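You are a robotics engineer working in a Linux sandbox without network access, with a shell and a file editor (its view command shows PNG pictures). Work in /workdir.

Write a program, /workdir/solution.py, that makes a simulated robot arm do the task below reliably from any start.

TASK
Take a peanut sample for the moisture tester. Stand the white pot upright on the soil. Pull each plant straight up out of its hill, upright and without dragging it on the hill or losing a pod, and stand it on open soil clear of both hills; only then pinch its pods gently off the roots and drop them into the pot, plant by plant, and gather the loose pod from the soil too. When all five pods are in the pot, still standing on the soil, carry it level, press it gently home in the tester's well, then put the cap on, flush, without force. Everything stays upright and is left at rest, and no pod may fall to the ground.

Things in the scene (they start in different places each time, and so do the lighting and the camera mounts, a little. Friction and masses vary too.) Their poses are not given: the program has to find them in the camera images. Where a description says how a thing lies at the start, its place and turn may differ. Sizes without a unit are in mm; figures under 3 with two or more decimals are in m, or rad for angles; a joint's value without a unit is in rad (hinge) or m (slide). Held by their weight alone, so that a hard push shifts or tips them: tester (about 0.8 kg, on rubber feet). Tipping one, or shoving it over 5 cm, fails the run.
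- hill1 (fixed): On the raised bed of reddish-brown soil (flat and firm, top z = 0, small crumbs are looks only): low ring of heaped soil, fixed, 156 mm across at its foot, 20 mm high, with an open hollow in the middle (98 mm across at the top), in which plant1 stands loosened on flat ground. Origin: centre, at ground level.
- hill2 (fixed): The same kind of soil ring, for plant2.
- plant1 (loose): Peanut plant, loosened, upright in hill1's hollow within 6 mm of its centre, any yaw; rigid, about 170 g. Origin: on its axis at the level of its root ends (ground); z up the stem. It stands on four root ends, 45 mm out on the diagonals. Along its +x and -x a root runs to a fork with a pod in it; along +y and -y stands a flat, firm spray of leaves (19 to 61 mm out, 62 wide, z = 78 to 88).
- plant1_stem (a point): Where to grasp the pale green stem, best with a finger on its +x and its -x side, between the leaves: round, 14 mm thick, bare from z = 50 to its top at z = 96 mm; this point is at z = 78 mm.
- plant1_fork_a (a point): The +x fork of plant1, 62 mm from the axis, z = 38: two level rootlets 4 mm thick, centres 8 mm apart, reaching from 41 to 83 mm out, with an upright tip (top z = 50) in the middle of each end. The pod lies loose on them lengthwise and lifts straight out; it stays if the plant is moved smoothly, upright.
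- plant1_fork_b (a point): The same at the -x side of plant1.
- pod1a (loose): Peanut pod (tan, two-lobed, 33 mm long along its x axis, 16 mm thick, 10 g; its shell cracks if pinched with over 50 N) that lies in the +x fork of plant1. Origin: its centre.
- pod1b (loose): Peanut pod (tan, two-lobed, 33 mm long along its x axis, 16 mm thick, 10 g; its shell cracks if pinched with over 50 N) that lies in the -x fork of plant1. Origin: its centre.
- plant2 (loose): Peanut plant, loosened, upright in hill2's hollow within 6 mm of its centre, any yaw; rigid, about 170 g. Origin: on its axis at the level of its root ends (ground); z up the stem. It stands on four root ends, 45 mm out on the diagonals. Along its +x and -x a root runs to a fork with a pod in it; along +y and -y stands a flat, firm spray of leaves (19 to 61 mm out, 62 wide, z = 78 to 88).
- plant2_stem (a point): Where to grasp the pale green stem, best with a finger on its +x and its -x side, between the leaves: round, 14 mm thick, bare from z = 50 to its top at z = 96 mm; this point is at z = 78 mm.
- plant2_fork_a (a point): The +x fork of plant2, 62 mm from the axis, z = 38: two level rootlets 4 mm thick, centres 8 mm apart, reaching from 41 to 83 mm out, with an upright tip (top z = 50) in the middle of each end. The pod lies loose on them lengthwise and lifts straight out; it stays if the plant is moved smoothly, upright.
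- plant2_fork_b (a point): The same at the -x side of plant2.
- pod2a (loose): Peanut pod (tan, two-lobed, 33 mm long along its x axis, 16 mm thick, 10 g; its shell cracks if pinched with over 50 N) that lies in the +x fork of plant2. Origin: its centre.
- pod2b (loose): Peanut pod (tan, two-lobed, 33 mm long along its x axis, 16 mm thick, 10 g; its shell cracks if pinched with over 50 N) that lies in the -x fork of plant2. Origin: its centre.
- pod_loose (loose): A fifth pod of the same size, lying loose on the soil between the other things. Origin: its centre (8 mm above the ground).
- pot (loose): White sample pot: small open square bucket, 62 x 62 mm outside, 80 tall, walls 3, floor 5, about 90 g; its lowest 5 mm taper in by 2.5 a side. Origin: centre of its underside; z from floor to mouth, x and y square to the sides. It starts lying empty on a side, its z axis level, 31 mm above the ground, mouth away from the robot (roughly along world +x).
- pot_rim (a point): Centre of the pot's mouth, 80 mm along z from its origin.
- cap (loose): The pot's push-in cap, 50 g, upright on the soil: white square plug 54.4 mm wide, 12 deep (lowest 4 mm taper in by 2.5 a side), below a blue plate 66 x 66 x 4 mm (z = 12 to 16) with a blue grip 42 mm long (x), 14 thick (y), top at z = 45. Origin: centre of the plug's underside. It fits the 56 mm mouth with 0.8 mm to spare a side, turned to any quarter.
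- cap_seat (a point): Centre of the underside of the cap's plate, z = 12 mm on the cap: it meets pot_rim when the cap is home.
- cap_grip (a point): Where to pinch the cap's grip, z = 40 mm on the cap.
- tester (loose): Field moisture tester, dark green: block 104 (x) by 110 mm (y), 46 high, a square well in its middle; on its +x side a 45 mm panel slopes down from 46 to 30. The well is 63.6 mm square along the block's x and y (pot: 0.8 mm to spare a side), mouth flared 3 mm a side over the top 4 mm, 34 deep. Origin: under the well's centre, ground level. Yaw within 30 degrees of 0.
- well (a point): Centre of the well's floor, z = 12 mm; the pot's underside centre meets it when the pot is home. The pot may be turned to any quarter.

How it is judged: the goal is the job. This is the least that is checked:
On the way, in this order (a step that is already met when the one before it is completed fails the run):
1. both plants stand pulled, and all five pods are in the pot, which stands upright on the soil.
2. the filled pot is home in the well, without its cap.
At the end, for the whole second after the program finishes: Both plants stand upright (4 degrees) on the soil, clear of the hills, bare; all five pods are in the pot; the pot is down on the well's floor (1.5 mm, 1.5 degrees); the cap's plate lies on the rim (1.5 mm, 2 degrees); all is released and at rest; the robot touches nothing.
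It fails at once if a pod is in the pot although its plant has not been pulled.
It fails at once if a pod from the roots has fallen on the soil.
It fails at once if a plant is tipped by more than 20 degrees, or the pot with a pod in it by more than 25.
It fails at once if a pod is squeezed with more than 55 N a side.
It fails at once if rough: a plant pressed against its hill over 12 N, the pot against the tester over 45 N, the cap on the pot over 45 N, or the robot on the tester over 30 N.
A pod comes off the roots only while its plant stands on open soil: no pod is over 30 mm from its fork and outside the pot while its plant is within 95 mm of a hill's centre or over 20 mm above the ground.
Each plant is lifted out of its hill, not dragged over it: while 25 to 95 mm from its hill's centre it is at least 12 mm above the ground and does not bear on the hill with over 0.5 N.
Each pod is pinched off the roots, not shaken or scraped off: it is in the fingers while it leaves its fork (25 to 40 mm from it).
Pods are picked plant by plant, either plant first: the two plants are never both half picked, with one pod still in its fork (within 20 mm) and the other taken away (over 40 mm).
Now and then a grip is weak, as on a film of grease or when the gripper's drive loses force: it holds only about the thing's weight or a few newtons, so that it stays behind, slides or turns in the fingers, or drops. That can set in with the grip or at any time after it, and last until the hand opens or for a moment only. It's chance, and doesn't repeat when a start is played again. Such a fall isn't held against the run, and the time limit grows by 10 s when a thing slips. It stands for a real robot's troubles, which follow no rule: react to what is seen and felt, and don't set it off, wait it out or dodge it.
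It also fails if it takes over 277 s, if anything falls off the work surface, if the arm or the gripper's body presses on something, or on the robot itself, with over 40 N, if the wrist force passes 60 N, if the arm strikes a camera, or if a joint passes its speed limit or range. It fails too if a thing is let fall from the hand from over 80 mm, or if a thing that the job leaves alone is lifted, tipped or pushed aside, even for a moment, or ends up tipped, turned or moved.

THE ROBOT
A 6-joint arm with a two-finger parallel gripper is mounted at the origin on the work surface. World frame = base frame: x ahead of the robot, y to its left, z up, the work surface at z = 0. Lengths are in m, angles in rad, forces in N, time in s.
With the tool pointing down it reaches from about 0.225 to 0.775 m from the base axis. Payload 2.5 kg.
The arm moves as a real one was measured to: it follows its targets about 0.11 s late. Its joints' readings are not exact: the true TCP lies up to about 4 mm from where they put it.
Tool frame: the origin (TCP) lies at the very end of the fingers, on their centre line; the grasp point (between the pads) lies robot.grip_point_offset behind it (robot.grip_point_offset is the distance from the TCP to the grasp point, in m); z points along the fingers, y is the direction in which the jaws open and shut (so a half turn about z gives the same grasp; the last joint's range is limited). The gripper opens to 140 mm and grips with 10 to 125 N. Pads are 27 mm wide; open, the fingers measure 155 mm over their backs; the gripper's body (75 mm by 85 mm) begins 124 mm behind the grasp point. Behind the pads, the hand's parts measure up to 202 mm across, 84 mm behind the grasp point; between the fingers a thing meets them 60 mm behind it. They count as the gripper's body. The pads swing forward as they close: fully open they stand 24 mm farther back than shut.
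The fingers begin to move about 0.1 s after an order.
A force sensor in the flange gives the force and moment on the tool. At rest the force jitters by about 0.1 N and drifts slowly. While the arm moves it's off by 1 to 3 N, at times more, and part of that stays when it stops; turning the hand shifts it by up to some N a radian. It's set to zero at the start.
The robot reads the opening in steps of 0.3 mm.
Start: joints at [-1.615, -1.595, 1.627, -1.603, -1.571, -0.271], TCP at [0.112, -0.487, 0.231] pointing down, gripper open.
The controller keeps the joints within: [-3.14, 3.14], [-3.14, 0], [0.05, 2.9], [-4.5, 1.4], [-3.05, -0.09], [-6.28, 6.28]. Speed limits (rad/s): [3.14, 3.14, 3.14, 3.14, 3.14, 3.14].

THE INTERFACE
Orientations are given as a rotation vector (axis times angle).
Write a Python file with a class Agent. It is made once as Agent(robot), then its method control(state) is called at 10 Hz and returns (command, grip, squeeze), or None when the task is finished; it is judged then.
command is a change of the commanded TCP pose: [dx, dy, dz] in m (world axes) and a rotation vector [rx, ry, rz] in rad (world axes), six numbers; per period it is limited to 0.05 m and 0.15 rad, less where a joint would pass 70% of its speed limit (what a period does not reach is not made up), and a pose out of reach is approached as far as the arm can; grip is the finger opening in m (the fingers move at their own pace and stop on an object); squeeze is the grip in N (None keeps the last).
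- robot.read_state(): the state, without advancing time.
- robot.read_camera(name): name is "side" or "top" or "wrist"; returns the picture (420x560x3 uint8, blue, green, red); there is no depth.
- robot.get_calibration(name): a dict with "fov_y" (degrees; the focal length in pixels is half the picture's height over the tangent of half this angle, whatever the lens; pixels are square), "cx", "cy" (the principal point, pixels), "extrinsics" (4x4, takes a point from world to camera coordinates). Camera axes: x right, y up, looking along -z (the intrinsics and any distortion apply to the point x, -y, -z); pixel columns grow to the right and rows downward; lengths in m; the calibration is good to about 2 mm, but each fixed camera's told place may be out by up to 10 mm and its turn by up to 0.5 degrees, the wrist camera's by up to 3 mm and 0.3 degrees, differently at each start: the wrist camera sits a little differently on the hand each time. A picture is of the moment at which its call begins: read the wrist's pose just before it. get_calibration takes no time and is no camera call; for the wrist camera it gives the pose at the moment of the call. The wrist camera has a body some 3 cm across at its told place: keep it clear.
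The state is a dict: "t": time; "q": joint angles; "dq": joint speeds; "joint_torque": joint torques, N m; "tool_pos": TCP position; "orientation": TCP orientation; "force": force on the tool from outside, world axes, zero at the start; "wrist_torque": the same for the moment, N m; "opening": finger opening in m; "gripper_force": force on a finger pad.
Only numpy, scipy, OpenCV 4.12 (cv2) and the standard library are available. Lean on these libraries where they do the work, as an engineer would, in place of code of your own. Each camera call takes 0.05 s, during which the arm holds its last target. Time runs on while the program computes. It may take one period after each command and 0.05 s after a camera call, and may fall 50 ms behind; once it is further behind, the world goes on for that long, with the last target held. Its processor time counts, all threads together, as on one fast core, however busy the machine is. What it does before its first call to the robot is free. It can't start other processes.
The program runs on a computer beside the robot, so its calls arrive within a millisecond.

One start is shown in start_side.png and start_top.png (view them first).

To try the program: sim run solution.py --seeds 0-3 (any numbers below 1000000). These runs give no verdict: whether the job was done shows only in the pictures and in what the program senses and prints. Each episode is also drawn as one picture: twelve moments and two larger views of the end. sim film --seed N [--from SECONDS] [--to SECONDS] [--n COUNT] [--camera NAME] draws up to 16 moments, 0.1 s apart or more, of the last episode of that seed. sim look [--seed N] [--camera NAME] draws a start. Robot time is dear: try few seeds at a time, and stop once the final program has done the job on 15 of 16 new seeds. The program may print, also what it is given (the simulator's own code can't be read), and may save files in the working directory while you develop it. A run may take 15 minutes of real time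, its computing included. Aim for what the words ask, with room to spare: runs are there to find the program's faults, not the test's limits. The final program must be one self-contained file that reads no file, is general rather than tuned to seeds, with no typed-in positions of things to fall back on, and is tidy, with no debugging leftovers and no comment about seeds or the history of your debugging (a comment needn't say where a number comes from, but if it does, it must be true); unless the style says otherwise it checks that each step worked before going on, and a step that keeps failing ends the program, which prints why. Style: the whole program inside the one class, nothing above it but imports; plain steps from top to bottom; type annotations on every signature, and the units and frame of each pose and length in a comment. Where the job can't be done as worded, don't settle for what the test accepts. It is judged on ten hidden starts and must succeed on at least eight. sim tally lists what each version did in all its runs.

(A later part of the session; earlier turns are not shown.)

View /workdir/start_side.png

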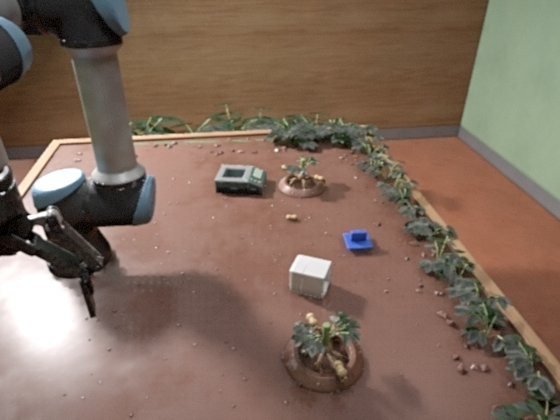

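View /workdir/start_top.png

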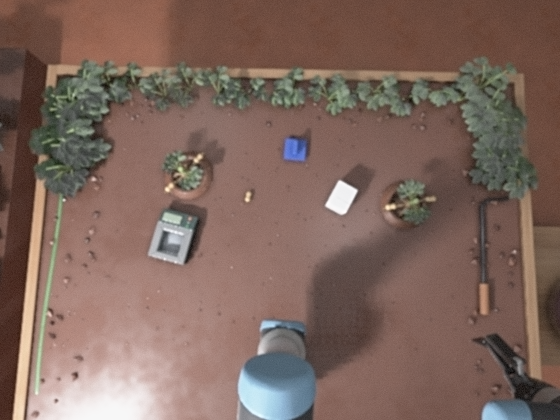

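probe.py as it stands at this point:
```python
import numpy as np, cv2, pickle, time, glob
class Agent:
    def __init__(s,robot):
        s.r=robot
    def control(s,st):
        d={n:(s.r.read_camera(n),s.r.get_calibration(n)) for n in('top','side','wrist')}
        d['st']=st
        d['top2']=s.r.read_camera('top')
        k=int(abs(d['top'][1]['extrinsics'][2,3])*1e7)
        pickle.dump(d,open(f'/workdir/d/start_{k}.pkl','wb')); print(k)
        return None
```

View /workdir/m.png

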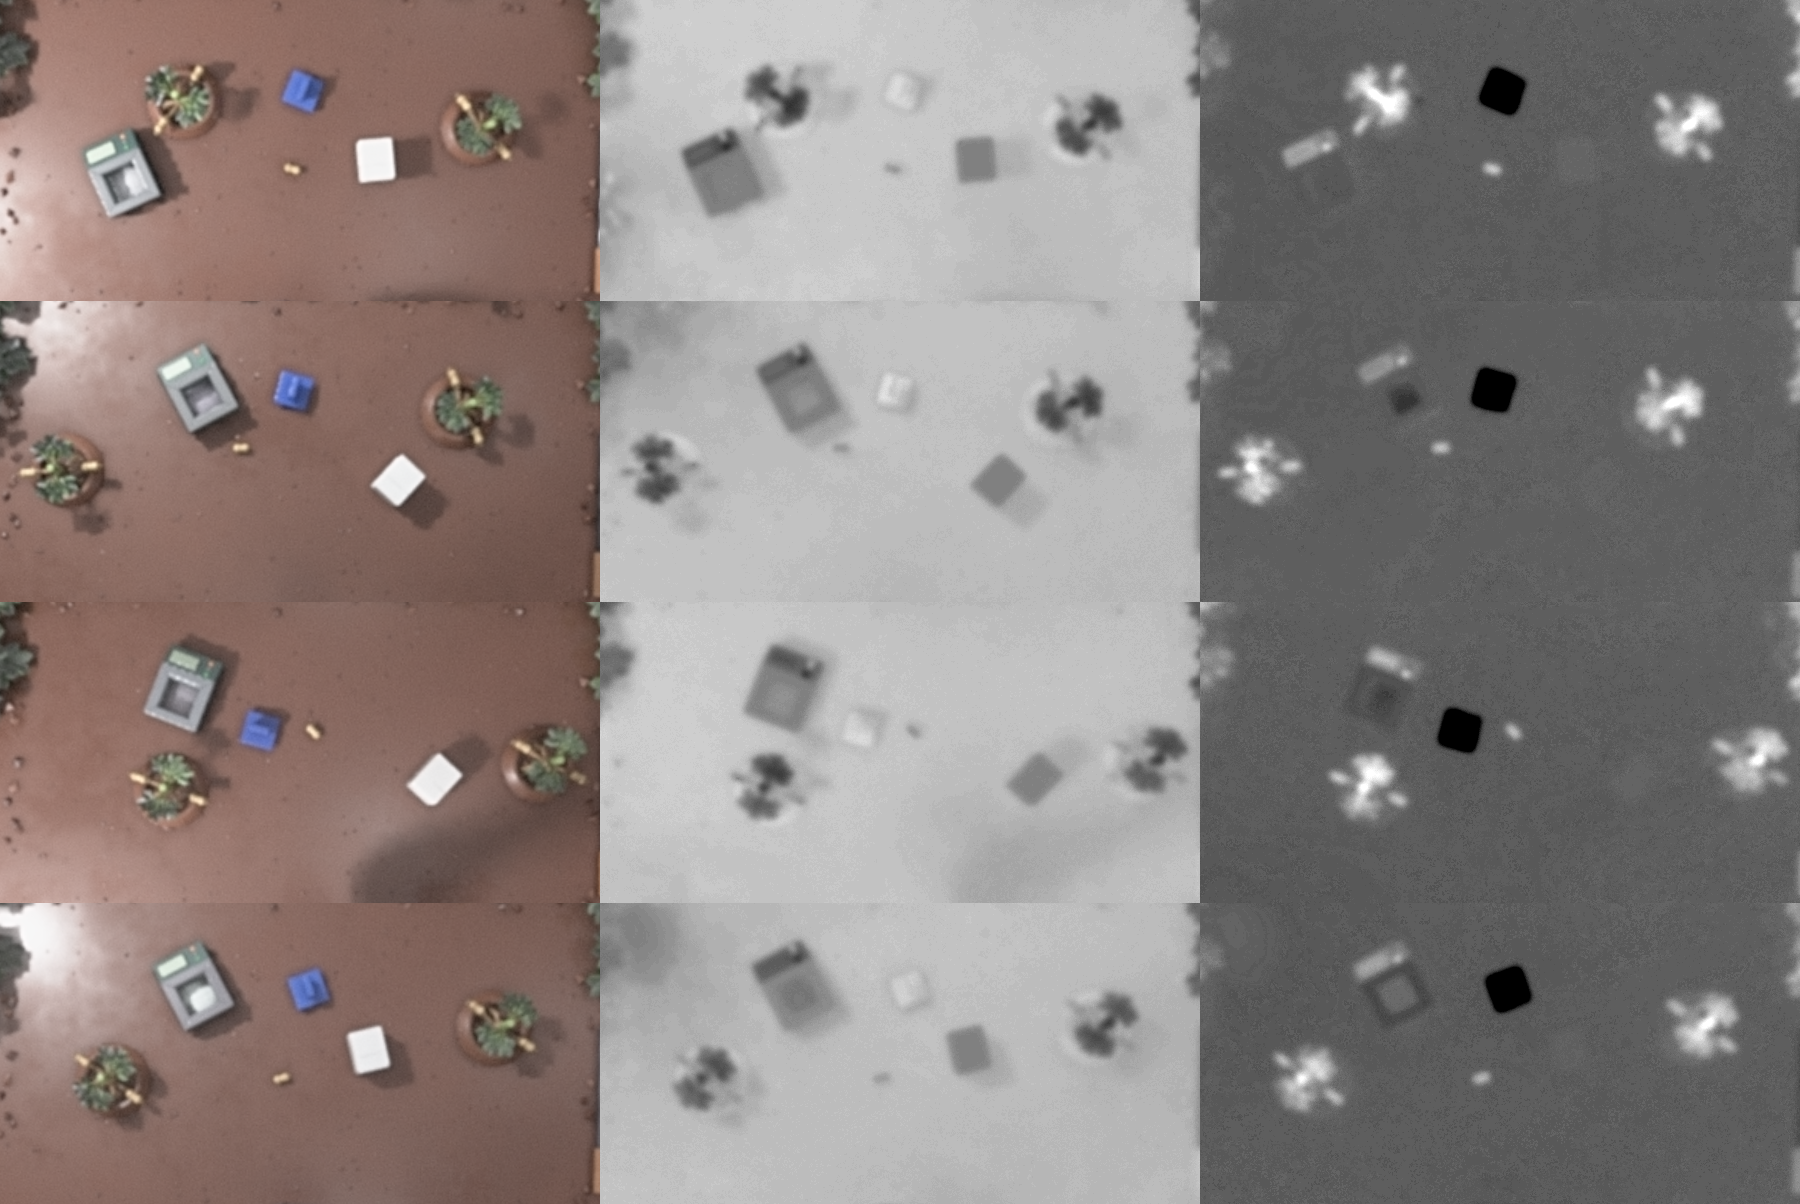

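```bash
cd /workdir; cat > probe.py <<'E'
import numpy as np, cv2, pickle, time
from scipy.spatial.transform import Rotation as R
np.set_printoptions(precision=4,suppress=True,linewidth=200)
def ortho(img,c,z,x0=0.2,x1=0.8,y1=0.6,res=0.002):
    xs=np.arange(x1,x0,-res);ys=np.arange(y1,-y1,-res)
    X,Y=np.meshgrid(xs,ys,indexing='ij');P=np.stack([X,Y,np.full_like(X,z)],-1)
    E=c['extrinsics'];p=P@E[:3,:3].T+E[:3,3];f=210/np.tan(np.radians(c['fov_y'])/2)
    return cv2.remap(img,(c['cx']+f*p[...,0]/-p[...,2]).astype('f4'),(c['cy']-f*p[...,1]/-p[...,2]).astype('f4'),cv2.INTER_LINEAR)
def rot(p): return R.from_euler('ZYX',[p[3],p[4],np.pi])
class Agent:
    def __init__(s,robot):
        s.r=robot; s.g=s.run(); s.grip=.14; s.D=[]; s.log=[]
    def control(s,st):
        s.st=st
        return next(s.g,None)
    def move(s,p,v=.35,w=1.4):
        p=np.array(p,float);a=s.p.copy()
        d=np.linalg.norm(p[:3]-a[:3]);T=max(1.5*d/v,1.5*np.abs(p[3:]-a[3:]).max()/w,np.sqrt(6*d/1.0),.2);n=int(np.ceil(T*10))
        for i in range(1,n+1+6):
            u=min(i/n,1);u=u*u*(3-2*u);q=a+(p-a)*u
            c=np.r_[q[:3]-s.p[:3],(rot(q)*rot(s.p).inv()).as_rotvec()];s.p=q
            s.log.append((s.st,q.copy()))
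            yield c,s.grip,20
        print(round(s.st['t'],1),s.p,'err',(s.st['tool_pos']-s.p[:3])*1e3,(R.from_rotvec(s.st['orientation'])*rot(s.p).inv()).as_rotvec(),s.st['force'])
    def snap(s,n):
        s.D.append((n,s.r.read_state(),s.r.get_calibration('wrist'),s.r.read_camera('wrist')))
    def run(s):
        r=s.r;M=R.from_rotvec(s.st['orientation']).as_matrix()
        s.p=np.r_[s.st['tool_pos'],np.arctan2(M[1,0],M[0,0]),0]
        c=r.get_calibration('top');o=ortho(r.read_camera('top'),c,.04);lab=cv2.cvtColor(o,cv2.COLOR_BGR2Lab).astype('f4')
        a=lab[...,1]-128;ba=lab[...,2]-lab[...,1];ba-=np.median(ba)
        def pk(m,k,ex=()):
            m=cv2.blur(m.astype('f4'),(k,k))
            for e,rr in ex: cv2.circle(m,(int((.6-e[1])/.002),int((.8-e[0])/.002)),int(rr/.002),-99,-1)
            m[:,:10]=m[:,-10:]=m[:20]=-99
            i,j=np.unravel_index(m.argmax(),m.shape);return np.array([.8-i*.002,.6-j*.002])
        cap=pk(-ba,30);p1=pk(ba,60);p2=pk(ba,60,[(p1,.15)]);te=pk(-a,55,[(p1,.14),(p2,.14)])
        ex=[(p1,.11),(p2,.11),(te,.11)];pod=pk(ba,8,ex);pot=pk(lab[...,0]-cv2.blur(lab[...,0],(70,70)),30,ex)
        for g in (.1,.062,.03,.014,0,.14):
            s.grip=g
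            for i in range(12):
                yield np.zeros(6),g,20
                if g in(.1,.14):print(s.st['opening'],end=' ')
            s.snap(f'g{g}')
        for n,p in sorted(dict(cap=cap,p1=p1,p2=p2,te=te,pod=pod,pot=pot).items(),key=lambda e:e[1][1]):
            az=np.arctan2(p[1],p[0])
            for k,(dy,z) in enumerate(((0,.16),(np.pi/2,.16),(0,.11))):
                y=az+dy
                yield from s.move([*(p-.01*np.array([np.cos(y),np.sin(y)])),z+(.02 if n[0]=='p' and n[1] in'12' else 0),y,0]);s.snap(f'{n}{k}')
            yield from s.move(s.p+[0,0,.04,0,0])
        pickle.dump((s.D,s.log),open(f'/workdir/d/w{int(abs(c["extrinsics"][2,3])*1e7)}.pkl','wb'))
E
time sim run probe.py --seeds 5,13 | head -80
python3 -c "
import cv2,numpy as np,pickle
D,_=pickle.load(open('d/w11670462.pkl','rb'));I=[d[3] for d in D]
for k in range(2):cv2.imwrite(f'm{k}.png',np.vstack([np.hstack(I[k*12+i*3:k*12+i*3+3]) for i in range(4)]))"
```

View /workdir/m0.png

View /workdir/m1.png

```text
seed 5: ran (55.65 s)
  peaks (forces smoothed over 0.04 s; joint_speed as a share of its limit): {'wrist_N': 1.16, 'joint_speed': 0.44}
  printed:
    0.140007 0.117633 0.100005 0.100005 0.100005 0.100005 0.100005 0.100005 0.100005 0.100005 0.100005 0.100005 0.0 0.022374 0.04746 0.072207 0.097293 0.122379 0.139668 0.140007 0.140007 0.140007 0.140007 0.140007 10.3 [ 0.5793 -0.335   0.18   -0.5243  0.    ] err [-0.0019 -0.0016 -0.0036] [-0. -0. -0.] [-1.0357 -1.2647 -0.0663]
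    12.7 [ 0.583  -0.3487  0.18    1.0465  0.    ] err [0.0004 0.0054 0.0034] [ 0. -0. -0.] [ 0.1233 -3.8295 -0.1641]
    15.1 [ 0.5793 -0.335   0.13   -0.5243  0.    ] err [-0.0044  0.0007 -0.0041] [ 0.  0. -0.] [-1.3067 -1.5946  0.2629]
    16.2 [ 0.5793 -0.335   0.17   -0.5243  0.    ] err [-0.0026 -0.001  -0.001 ] [-0. -0. -0.] [-1.213  -1.3284 -0.292 ]
    18.0 [ 0.4329 -0.1939  0.16   -0.4212  0.    ] err [ 0.0001 -0.0021  0.0058] [-0. -0. -0.] [-0.9082 -1.9366 -0.8267]
    20.4 [ 0.4379 -0.2071  0.16    1.1496  0.    ] err [0.0001 0.0032 0.0009] [ 0. -0. -0.] [ 0.1836 -4.1744  0.3109]
    22.7 [ 0.4329 -0.1939  0.11   -0.4212  0.    ] err [-0.0031  0.0006  0.0001] [-0. -0. -0.] [-0.9126 -1.298   0.2732]
    23.9 [ 0.4329 -0.1939  0.15   -0.4212  0.    ] err [-0.0032  0.0007  0.002 ] [-0. -0. -0.] [-1.0795 -1.972  -0.1709]
    25.8 [0.612  0.0138 0.16   0.0225 0.    ] err [-0.0007 -0.0008  0.0003] [-0. -0. -0.] [-1.8447 -2.5676 -0.2642]
    28.1 [0.6222 0.004  0.16   1.5933 0.    ] err [-0.0004  0.0002 -0.0019] [ 0. -0. -0.] [ 1.4334 -4.312  -0.1362]
    30.4 [0.612  0.0138 0.11   0.0225 0.    ] err [-0.005   0.0001 -0.0058] [-0.  0. -0.] [-0.7859 -2.5584  0.9728]
    31.6 [0.612  0.0138 0.15   0.0225 0.    ] err [-0.0027 -0.0004 -0.0019] [-0. -0. -0.] [-1.255  -2.4233  0.138 ]
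    33.2 [0.4963 0.1157 0.16   0.2291 0.    ] err [-0.0022 -0.0005  0.0015] [-0. -0. -0.] [-0.3971 -3.8862 -0.3441]
    35.5 [0.5083 0.1083 0.16   1.7999 0.    ] err [-0.0015 -0.0022  0.0006] [-0. -0. -0.] [ 1.3993 -4.2904 -0.1104]
    37.9 [0.4963 0.1157 0.11   0.2291 0.    ] err [-0.0021 -0.0005  0.0008] [-0. -0. -0.] [-0.8754 -3.3851  0.2841]
    39.0 [0.4963 0.1157 0.15   0.2291 0.    ] err [-0.0026 -0.0005 -0.0025] [-0. -0. -0.] [-1.2742 -3.1322 -0.7695]
    40.6 [0.6325 0.2108 0.16   0.3218 0.    ] err [-0.0042 -0.0035 -0.0047] [-0.  0. -0.] [-0.9718 -3.6259  0.5482]
    43.0 [0.6452 0.2045 0.16   1.8925 0.    ] err [-0.0047 -0.     -0.0064] [ 0.  0. -0.] [ 0.808  -4.1719 -0.0069]
    45.4 [0.6325 0.2108 0.11   0.3218 0.    ] err [-0.0056  0.0042  0.0006] [-0. -0. -0.] [-0.7588 -3.446   0.3968]
    46.5 [0.6325 0.2108 0.15   0.3218 0.    ] err [ 0.0034 -0.0026  0.0031] [-0. -0. -0.] [-1.5154 -3.4525 -0.2584]
    48.5 [0.453  0.4648 0.18   0.7983 0.    ] err [-0.0068  0.0008 -0.0053] [-0.  0. -0.] [-0.2969 -4.325  -0.0124]
    50.9 [0.4672 0.465  0.18   2.3691 0.    ] err [ 0.001  -0.0018 -0.0017] [ 0.  0. -0.] [ 2.2586 -3.3488  0.3296]
    53.2 [0.453  0.4648 0.13   0.7983 0.    ] err [-0.0034  0.0031 -0.0033] [-0. -0. -0.] [-0.3971 -4.2796  0.4868]
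    54.4 [0.453  0.4648 0.17   0.7983 0.    ] err [-0.0001 -0.0039 -0.0005] [-0. -0. -0.] [-0.6098 -3.8925  0.8236]
seed 13: ran (55.65 s)
  peaks (forces smoothed over 0.04 s; joint_speed as a share of its limit): {'wrist_N': 1.15, 'joint_speed': 0.44}
  printed:
    0.140007 0.117633 0.100005 0.100005 0.100005 0.100005 0.100005 0.100005 0.100005 0.100005 0.100005 0.100005 0.0 0.022374 0.04746 0.072207 0.097293 0.122379 0.139668 0.140007 0.140007 0.140007 0.140007 0.140007 10.2 [ 0.5459 -0.4021  0.18   -0.6348  0.    ] err [-0.0028 -0.0002 -0.    ] [-0.  0.  0.] [ 1.199  -1.1011  0.9139]
    12.5 [ 0.5481 -0.4161  0.18    0.936   0.    ] err [-0.0022 -0.0038  0.005 ] [-0. -0. -0.] [ 4.1904 -1.5779 -0.1909]
    14.8 [ 0.5459 -0.4021  0.13   -0.6348  0.    ] err [-0.0002 -0.003   0.0063] [-0. -0.  0.] [ 1.4316 -0.6701 -0.4214]
    16.0 [ 0.5459 -0.4021  0.17   -0.6348  0.    ] err [-0.0006 -0.0026  0.0046] [-0. -0.  0.] [ 0.7749 -1.126  -0.4272]
    17.9 [ 0.4924 -0.1373  0.16   -0.272   0.    ] err [-0.0034  0.0052 -0.0043] [0. 0. 0.] [ 1.4558 -1.7251  0.6896]
    20.2 [ 0.4993 -0.1496  0.16    1.2988  0.    ] err [ 0.0003 -0.0015 -0.002 ] [ 0. -0. -0.] [ 4.075  -1.2042  0.5052]
    22.6 [ 0.4924 -0.1373  0.11   -0.272   0.    ] err [-0.0037 -0.0015 -0.001 ] [-0. -0. -0.] [ 2.0703 -1.8522  0.4104]
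    23.8 [ 0.4924 -0.1373  0.15   -0.272   0.    ] err [-0.0012  0.0039 -0.0023] [-0. -0.  0.] [ 1.7023 -1.3117 -0.3438]
    25.4 [ 0.618  -0.0157  0.16   -0.0255  0.    ] err [ 0.0004  0.0007 -0.0013] [-0. -0.  0.] [ 1.4899 -1.6801  0.196 ]
    27.8 [ 0.6277 -0.026   0.16    1.5453  0.    ] err [-0.0028 -0.0041 -0.008 ] [ 0.  0. -0.] [ 4.826  -0.6121  0.104 ]
    30.1 [ 0.618  -0.0157  0.11   -0.0255  0.    ] err [-0.0011  0.0011 -0.002 ] [-0. -0. -0.] [ 2.6016 -1.9667 -0.0689]
    31.3 [ 0.618  -0.0157  0.15   -0.0255  0.    ] err [-0.002   0.0014  0.0016] [-0. -0.  0.] [ 2.1185 -2.0684 -0.2255]
    33.0 [0.44   0.0352 0.16   0.0798 0.    ] err [ 0.0014 -0.0008  0.0035] [-0. -0. -0.] [ 2.9343 -2.352   0.1886]
    35.4 [0.4508 0.026  0.16   1.6506 0.    ] err [-0.0012  0.0034 -0.0002] [ 0. -0. -0.] [ 4.3604  0.0859 -0.5556]
    37.7 [0.44   0.0352 0.11   0.0798 0.    ] err [-0.0026  0.0002  0.0017] [-0. -0.  0.] [ 1.8783 -1.973   0.2632]
    38.9 [0.44   0.0352 0.15   0.0798 0.    ] err [-0.0066  0.0011 -0.0048] [-0.  0.  0.] [ 2.3893 -2.0036 -0.3812]
    40.8 [0.6405 0.2207 0.16   0.3319 0.    ] err [-0.0077  0.0008 -0.0035] [-0.  0.  0.] [ 2.868  -2.5938 -0.0413]
    43.1 [0.6533 0.2145 0.16   1.9027 0.    ] err [-0.0038  0.0037  0.0007] [ 0. -0.  0.] [4.4442 0.0584 0.1916]
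    45.5 [0.6405 0.2207 0.11   0.3319 0.    ] err [-0.0007  0.0018 -0.0037] [-0. -0.  0.] [ 2.5697 -2.2703  0.7073]
    46.6 [0.6405 0.2207 0.15   0.3319 0.    ] err [-0.0018  0.0016 -0.0011] [-0. -0.  0.] [ 3.4077 -2.2363  0.0346]
    48.5 [0.4384 0.3775 0.18   0.7108 0.    ] err [-0.0059  0.0036  0.0001] [-0. -0.  0.] [ 3.9935 -2.7237  0.5713]
    50.9 [0.4525 0.3764 0.18   2.2816 0.    ] err [-0.0001 -0.0007 -0.0025] [-0. -0. -0.] [4.0752 0.7153 0.3369]
    53.2 [0.4384 0.3775 0.13   0.7108 0.    ] err [-0.0029 -0.0024 -0.0022] [-0. -0. -0.] [ 3.3588 -1.9083  0.4627]
    54.4 [0.4384 0.3775 0.17   0.7108 0.    ] err [-0.0047 -0.0034 -0.005 ] [-0.  0. -0.] [ 4.0902 -1.568  -0.5044]
seed 5 drawn, picture: /workdir/pics/film_43_5.png
seed 13 drawn, picture: /workdir/pics/film_43_13.png
2 run

real	2m55.955s
user	0m0.077s
sys	0m0.043s
```

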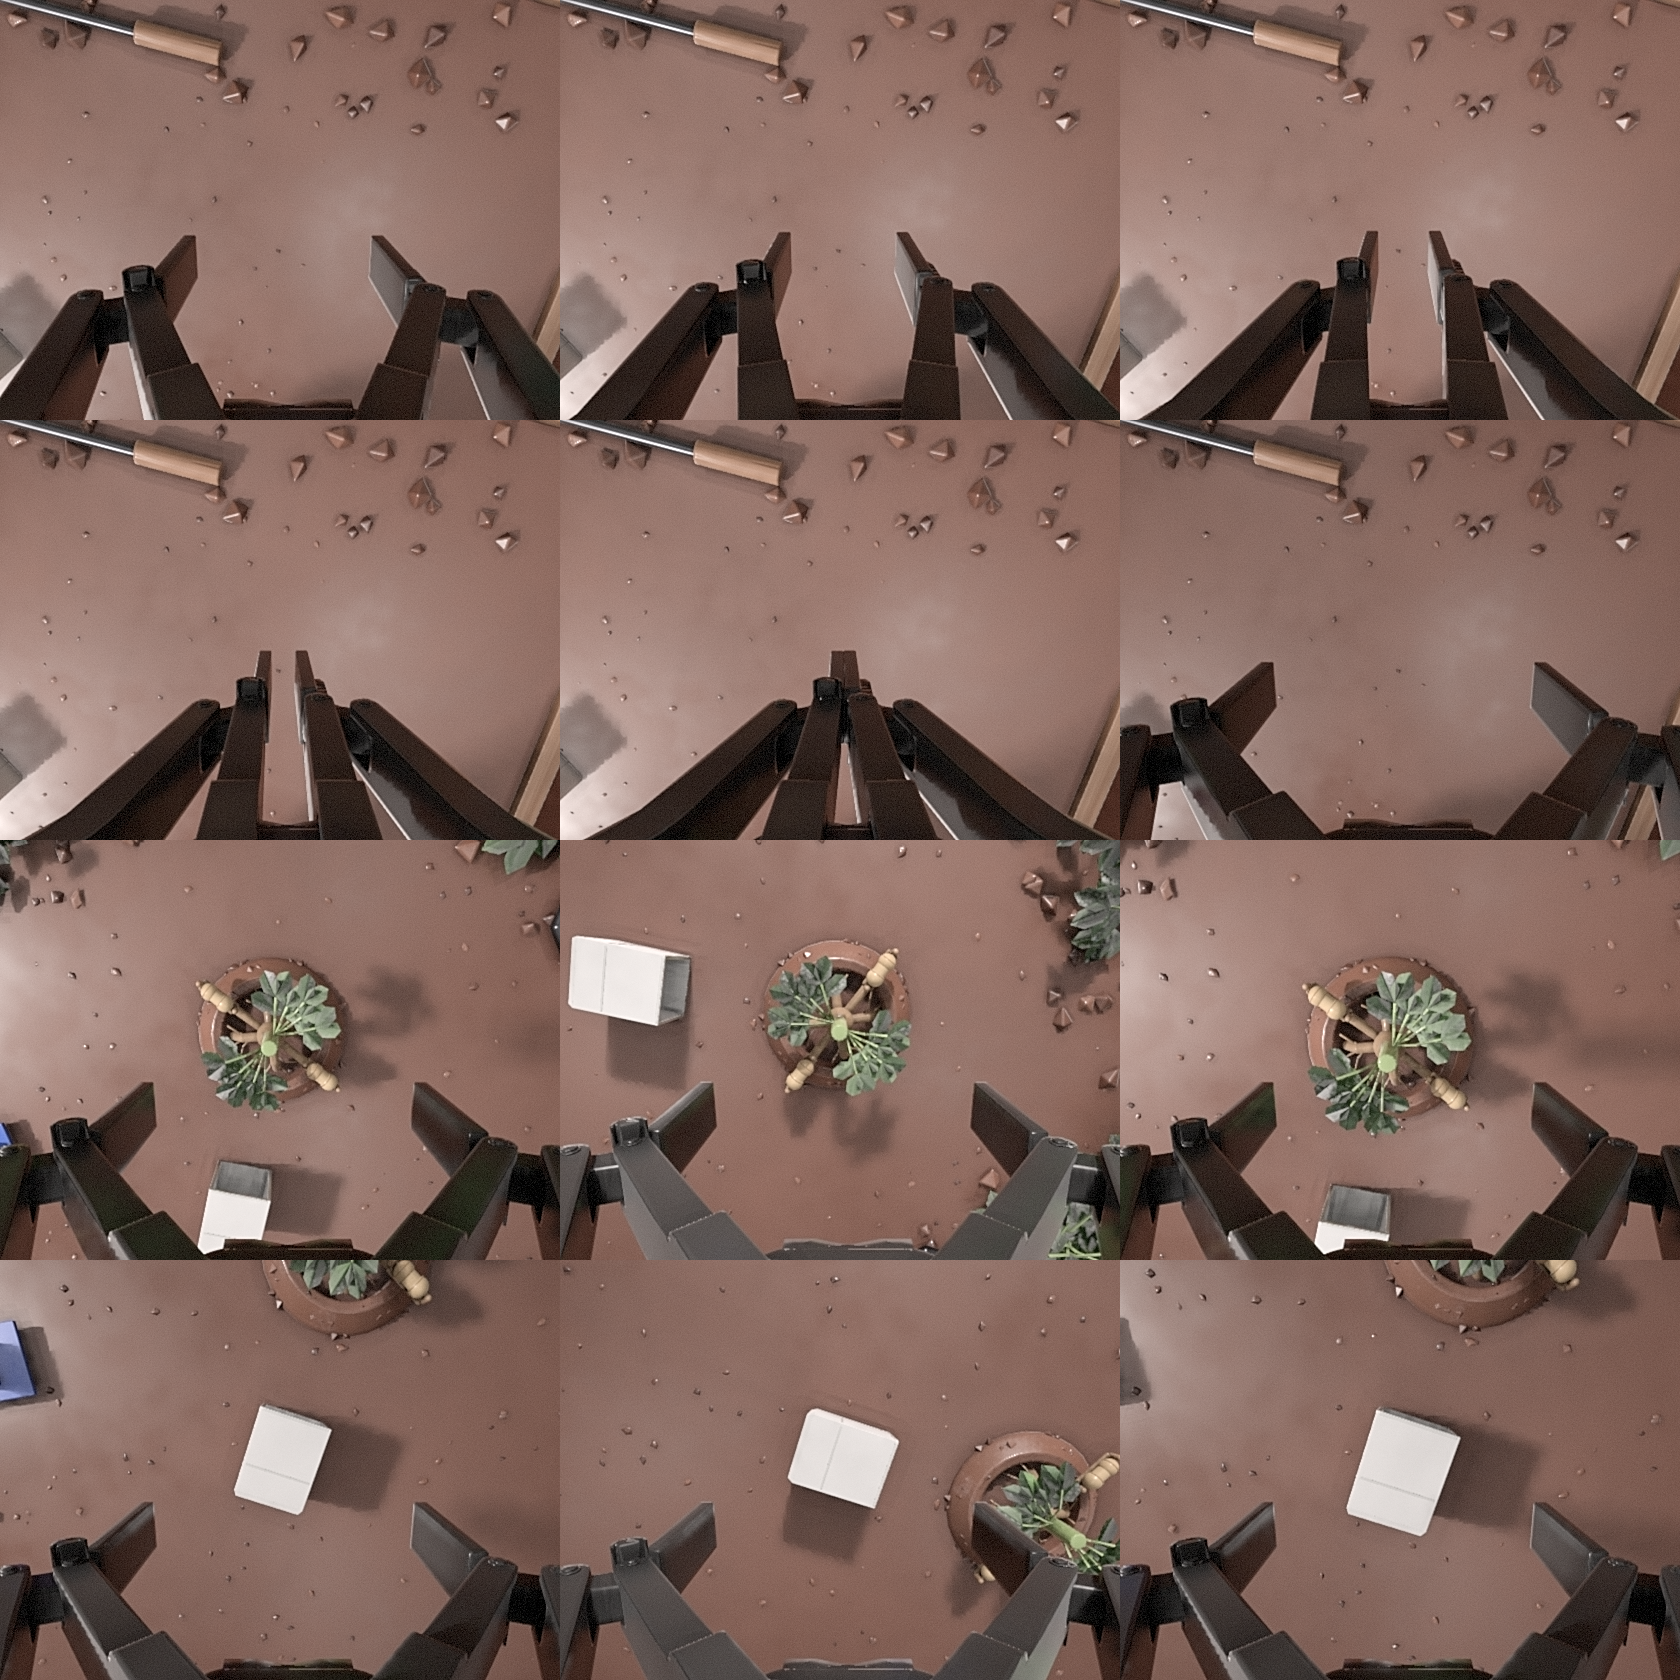

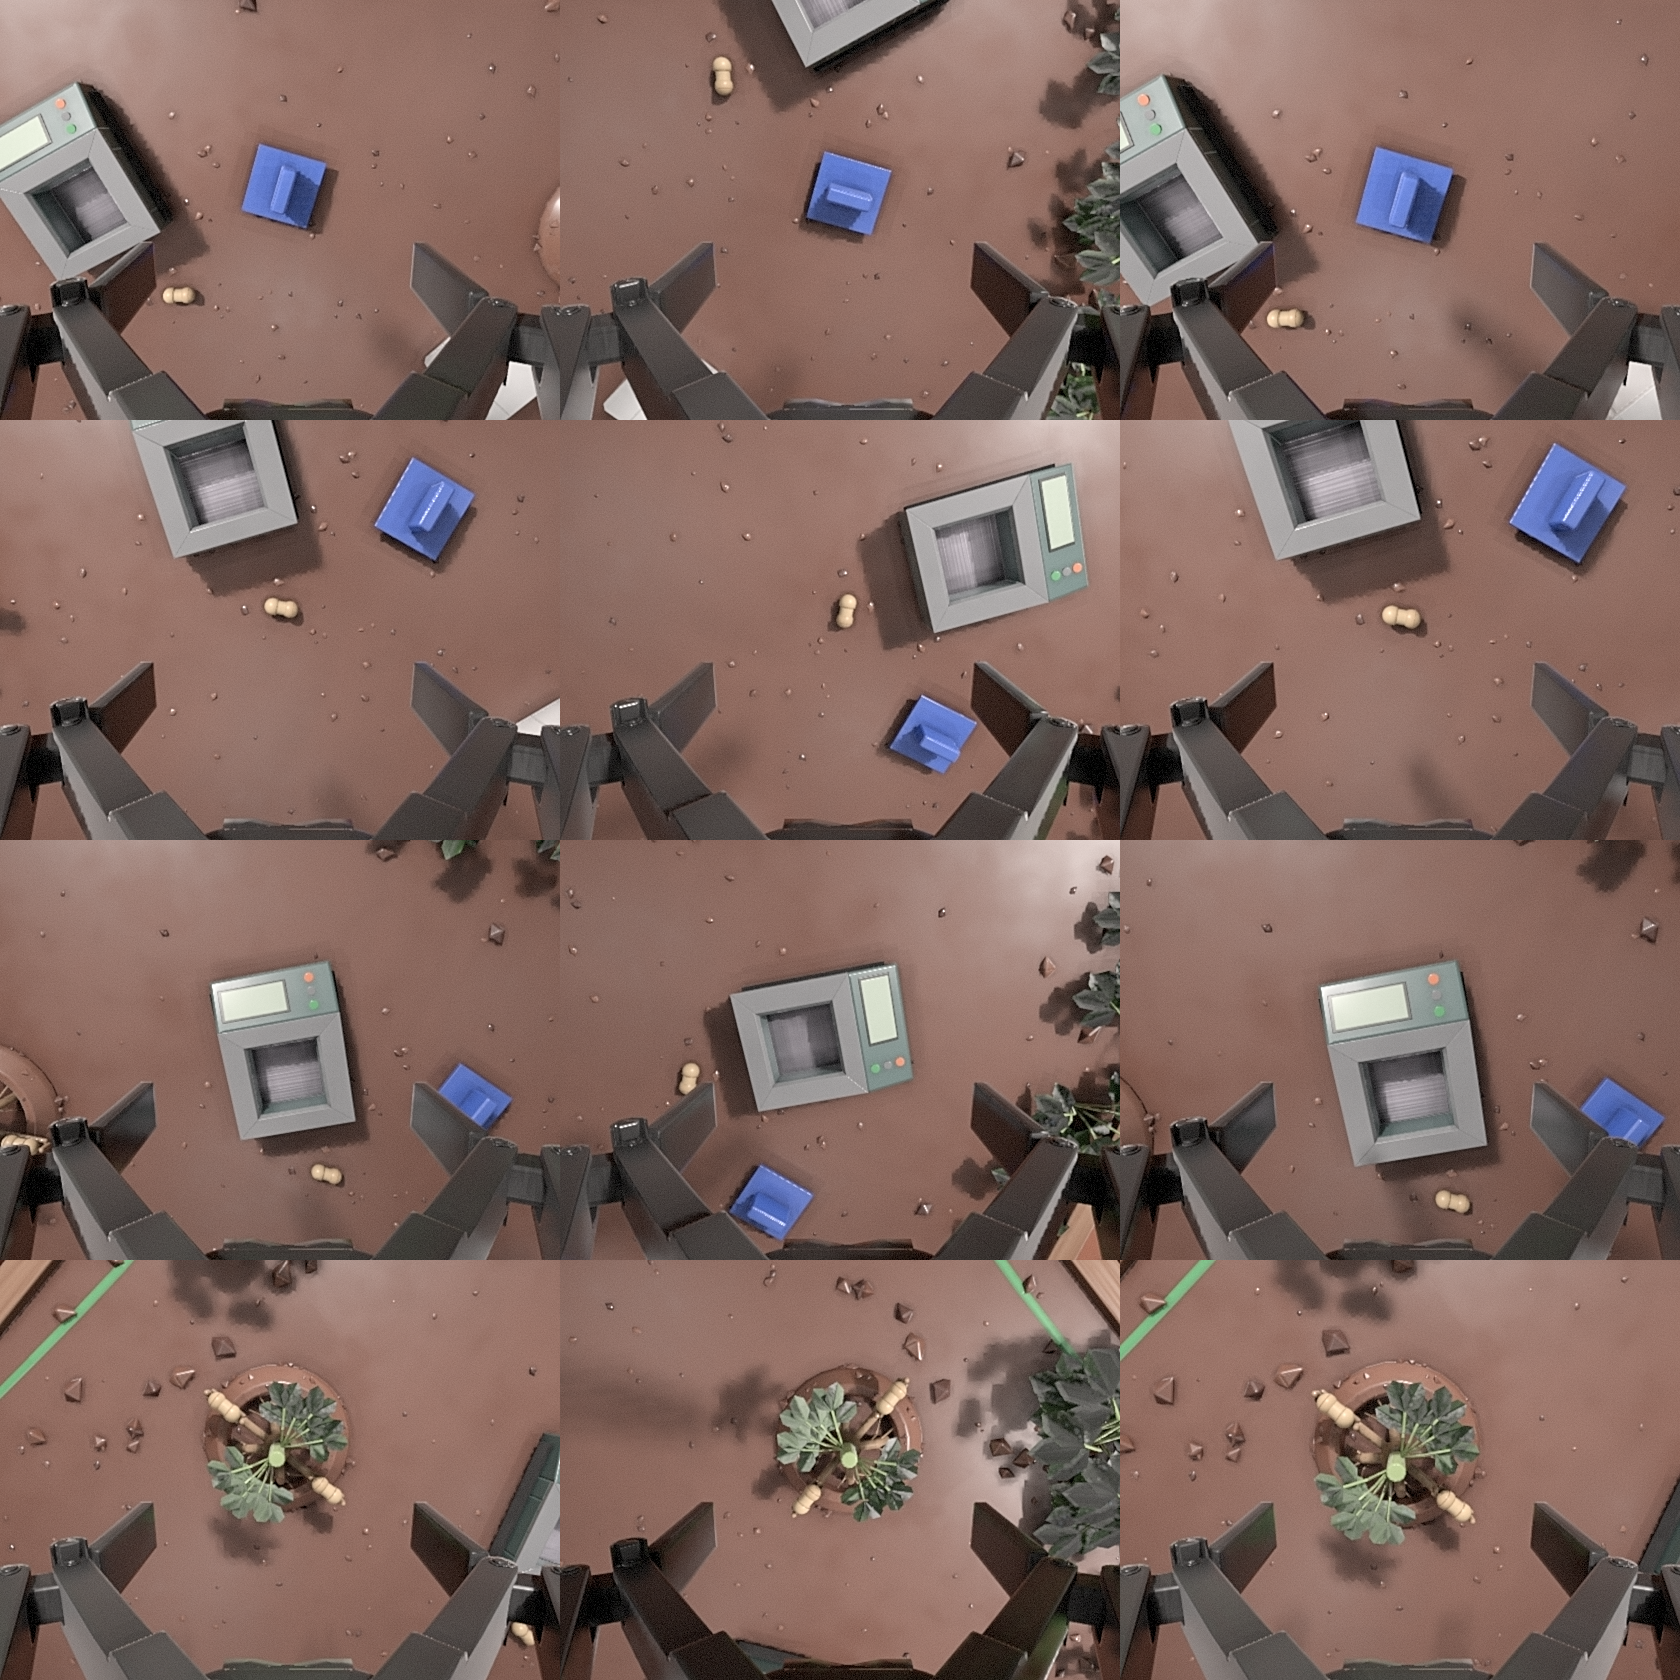

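```bash
cd /workdir; python3 -c "
import cv2,numpy as np,pickle
D,log=pickle.load(open('d/w11898583.pkl','rb'));D={d[0]:d for d in D}
g=lambda a:cv2.cvtColor(np.clip(a,0,255).astype('u1'),cv2.COLOR_GRAY2BGR)
rows=[]
for n in ('p12','p22','te2','cap2'):
  o=D[n][3][95:315,170:390];lab=cv2.cvtColor(o,cv2.COLOR_BGR2Lab).astype(float)
  rows.append(np.hstack([o,g(lab[...,0]),g(128+(lab[...,1]-128)*5),g(60+(lab[...,2]-lab[...,1])*5)]))
cv2.imwrite('m.png',cv2.resize(np.vstack(rows),None,fx=2,fy=2,interpolation=cv2.INTER_CUBIC))
import sys
F=np.array([np.r_[l[0]['t'],l[0]['force'],(l[0]['tool_pos']-l[1][:3])*1e3] for l in log]);np.set_printoptions(precision=2,suppress=True,linewidth=200,threshold=100000);print(F[50:110])
"
```

View /workdir/m.png

View /workdir/pics/film_43_13.png

```text
[[ 12.65   4.52  -1.76   0.14   0.09  -0.51   1.83]
 [ 12.75   3.28  -0.9   -0.22   0.2   -0.94   3.46]
 [ 12.85   3.75  -1.39   1.11   0.23  -1.4    4.95]
 [ 12.95   3.38  -1.01   1.32   0.26  -1.73   6.16]
 [ 13.05   3.31  -2.98   1.32   0.32  -2.04   7.21]
 [ 13.15   2.74  -2.67   0.07   0.35  -2.25   7.98]
 [ 13.25   2.64  -2.34   1.59   0.37  -2.39   8.49]
 [ 13.35   2.46  -2.2    0.69   0.38  -2.47   8.76]
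 [ 13.45   2.03  -2.9   -0.13   0.38  -2.47   8.79]
 [ 13.55   1.76  -3.     0.4    0.37  -2.41   8.57]
 [ 13.65   1.82  -2.22  -0.54   0.35  -2.28   8.1 ]
 [ 13.75   2.54  -0.97   0.61   0.32  -2.07   7.4 ]
 [ 13.85   2.88  -1.81   0.26   0.27  -1.8    6.44]
 [ 13.95   0.89  -1.78  -0.1    0.22  -1.46   5.24]
 [ 14.05   0.77  -0.99   1.65   0.15  -1.05   3.8 ]
 [ 14.15   1.29  -0.95  -0.32   0.08  -0.58   2.1 ]
 [ 14.25   1.39  -1.44  -0.37   0.01  -0.17   0.69]
 [ 14.35   1.08  -1.05  -0.2   -0.01  -0.02   0.11]
 [ 14.45   1.51  -0.76  -0.2   -0.01   0.     0.01]
 [ 14.55   1.51  -0.77  -0.52  -0.     0.    -0.  ]
 [ 14.65   1.63  -0.62  -0.35  -0.    -0.     0.01]
 [ 14.75   1.34  -0.85  -0.45  -0.     0.    -0.01]
 [ 14.85   1.43  -0.67  -0.42  -0.    -0.    -4.15]
 [ 15.     1.53  -0.68  -0.86  -0.08   0.08 -13.35]
 [ 15.1    0.38  -1.33  -0.38  -0.12   0.13 -20.76]
 [ 15.2    0.33  -1.23  -1.86  -0.05   0.05 -21.49]
 [ 15.3    1.32  -1.13   0.66   0.05  -0.06 -14.55]
 [ 15.4    1.1   -0.05   0.96   0.13  -0.15  -5.32]
 [ 15.5    0.8   -0.59   0.52   0.13  -0.13  -0.85]
 [ 15.6    0.6   -1.1   -0.28   0.04  -0.05  -0.05]
 [ 15.7    0.68  -0.99  -0.24   0.01  -0.02   0.  ]
 [ 15.8    0.75  -1.18  -0.45  -0.    -0.    -0.  ]
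 [ 15.9    0.73  -0.89  -0.42  -0.    -0.     0.  ]
 [ 16.     0.77  -1.13  -0.43   0.9   -4.46   0.17]
 [ 16.1    1.27  -1.79  -0.01   3.2  -16.02   0.55]
 [ 16.2    1.16  -2.32  -0.81   5.94 -29.77   0.98]
 [ 16.3    1.24  -2.19  -0.66   8.38 -41.62   1.42]
 [ 16.4    1.22  -1.64   0.34  10.32 -50.67   1.84]
 [ 16.5    1.34  -0.84   0.53  11.69 -56.79   2.19]
 [ 16.6    0.84  -1.56  -0.17  12.45 -60.     2.4 ]
 [ 16.7    2.6   -2.11   0.48  12.59 -60.3    2.47]
 [ 16.8    3.09  -0.61  -0.42  12.1  -57.71   2.39]
 [ 16.9    2.94  -1.84   1.36  10.99 -52.22   2.2 ]
 [ 17.     1.57  -0.65   0.4    9.25 -43.86   1.86]
 [ 17.1    0.87  -0.67  -0.16   6.9  -32.6    1.42]
 [ 17.2    0.54  -0.81   1.21   3.94 -18.45   0.86]
 [ 17.3    1.42  -0.3   -0.     1.4   -6.32   0.38]
 [ 17.4    1.18  -1.07   0.1    0.32  -1.15   0.19]
 [ 17.5    1.51  -1.53   0.49   0.06  -0.11   0.07]
 [ 17.6    1.54  -1.85   0.76   0.01  -0.     0.02]
 [ 17.7    1.53  -1.78   0.5    0.     0.     0.01]
 [ 17.8    1.81  -2.1    0.72  -0.01  -0.    -0.  ]
 [ 17.9    1.46  -1.73   0.69  -0.07   0.13  -0.  ]
 [ 18.05   1.4   -2.11   1.06  -0.26   0.43   0.  ]
 [ 18.15   1.79  -1.97   0.8   -0.49   0.82  -0.  ]
 [ 18.25   1.17  -2.37   0.07  -0.68   1.2    0.01]
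 [ 18.35   1.81  -0.38  -0.26  -0.86   1.52   0.  ]
 [ 18.45   2.14  -1.4   -0.28  -1.     1.77  -0.  ]
 [ 18.55   2.2   -1.58  -0.39  -1.11   1.96   0.  ]
 [ 18.65   2.82  -2.62   0.14  -1.18   2.09   0.  ]]
```

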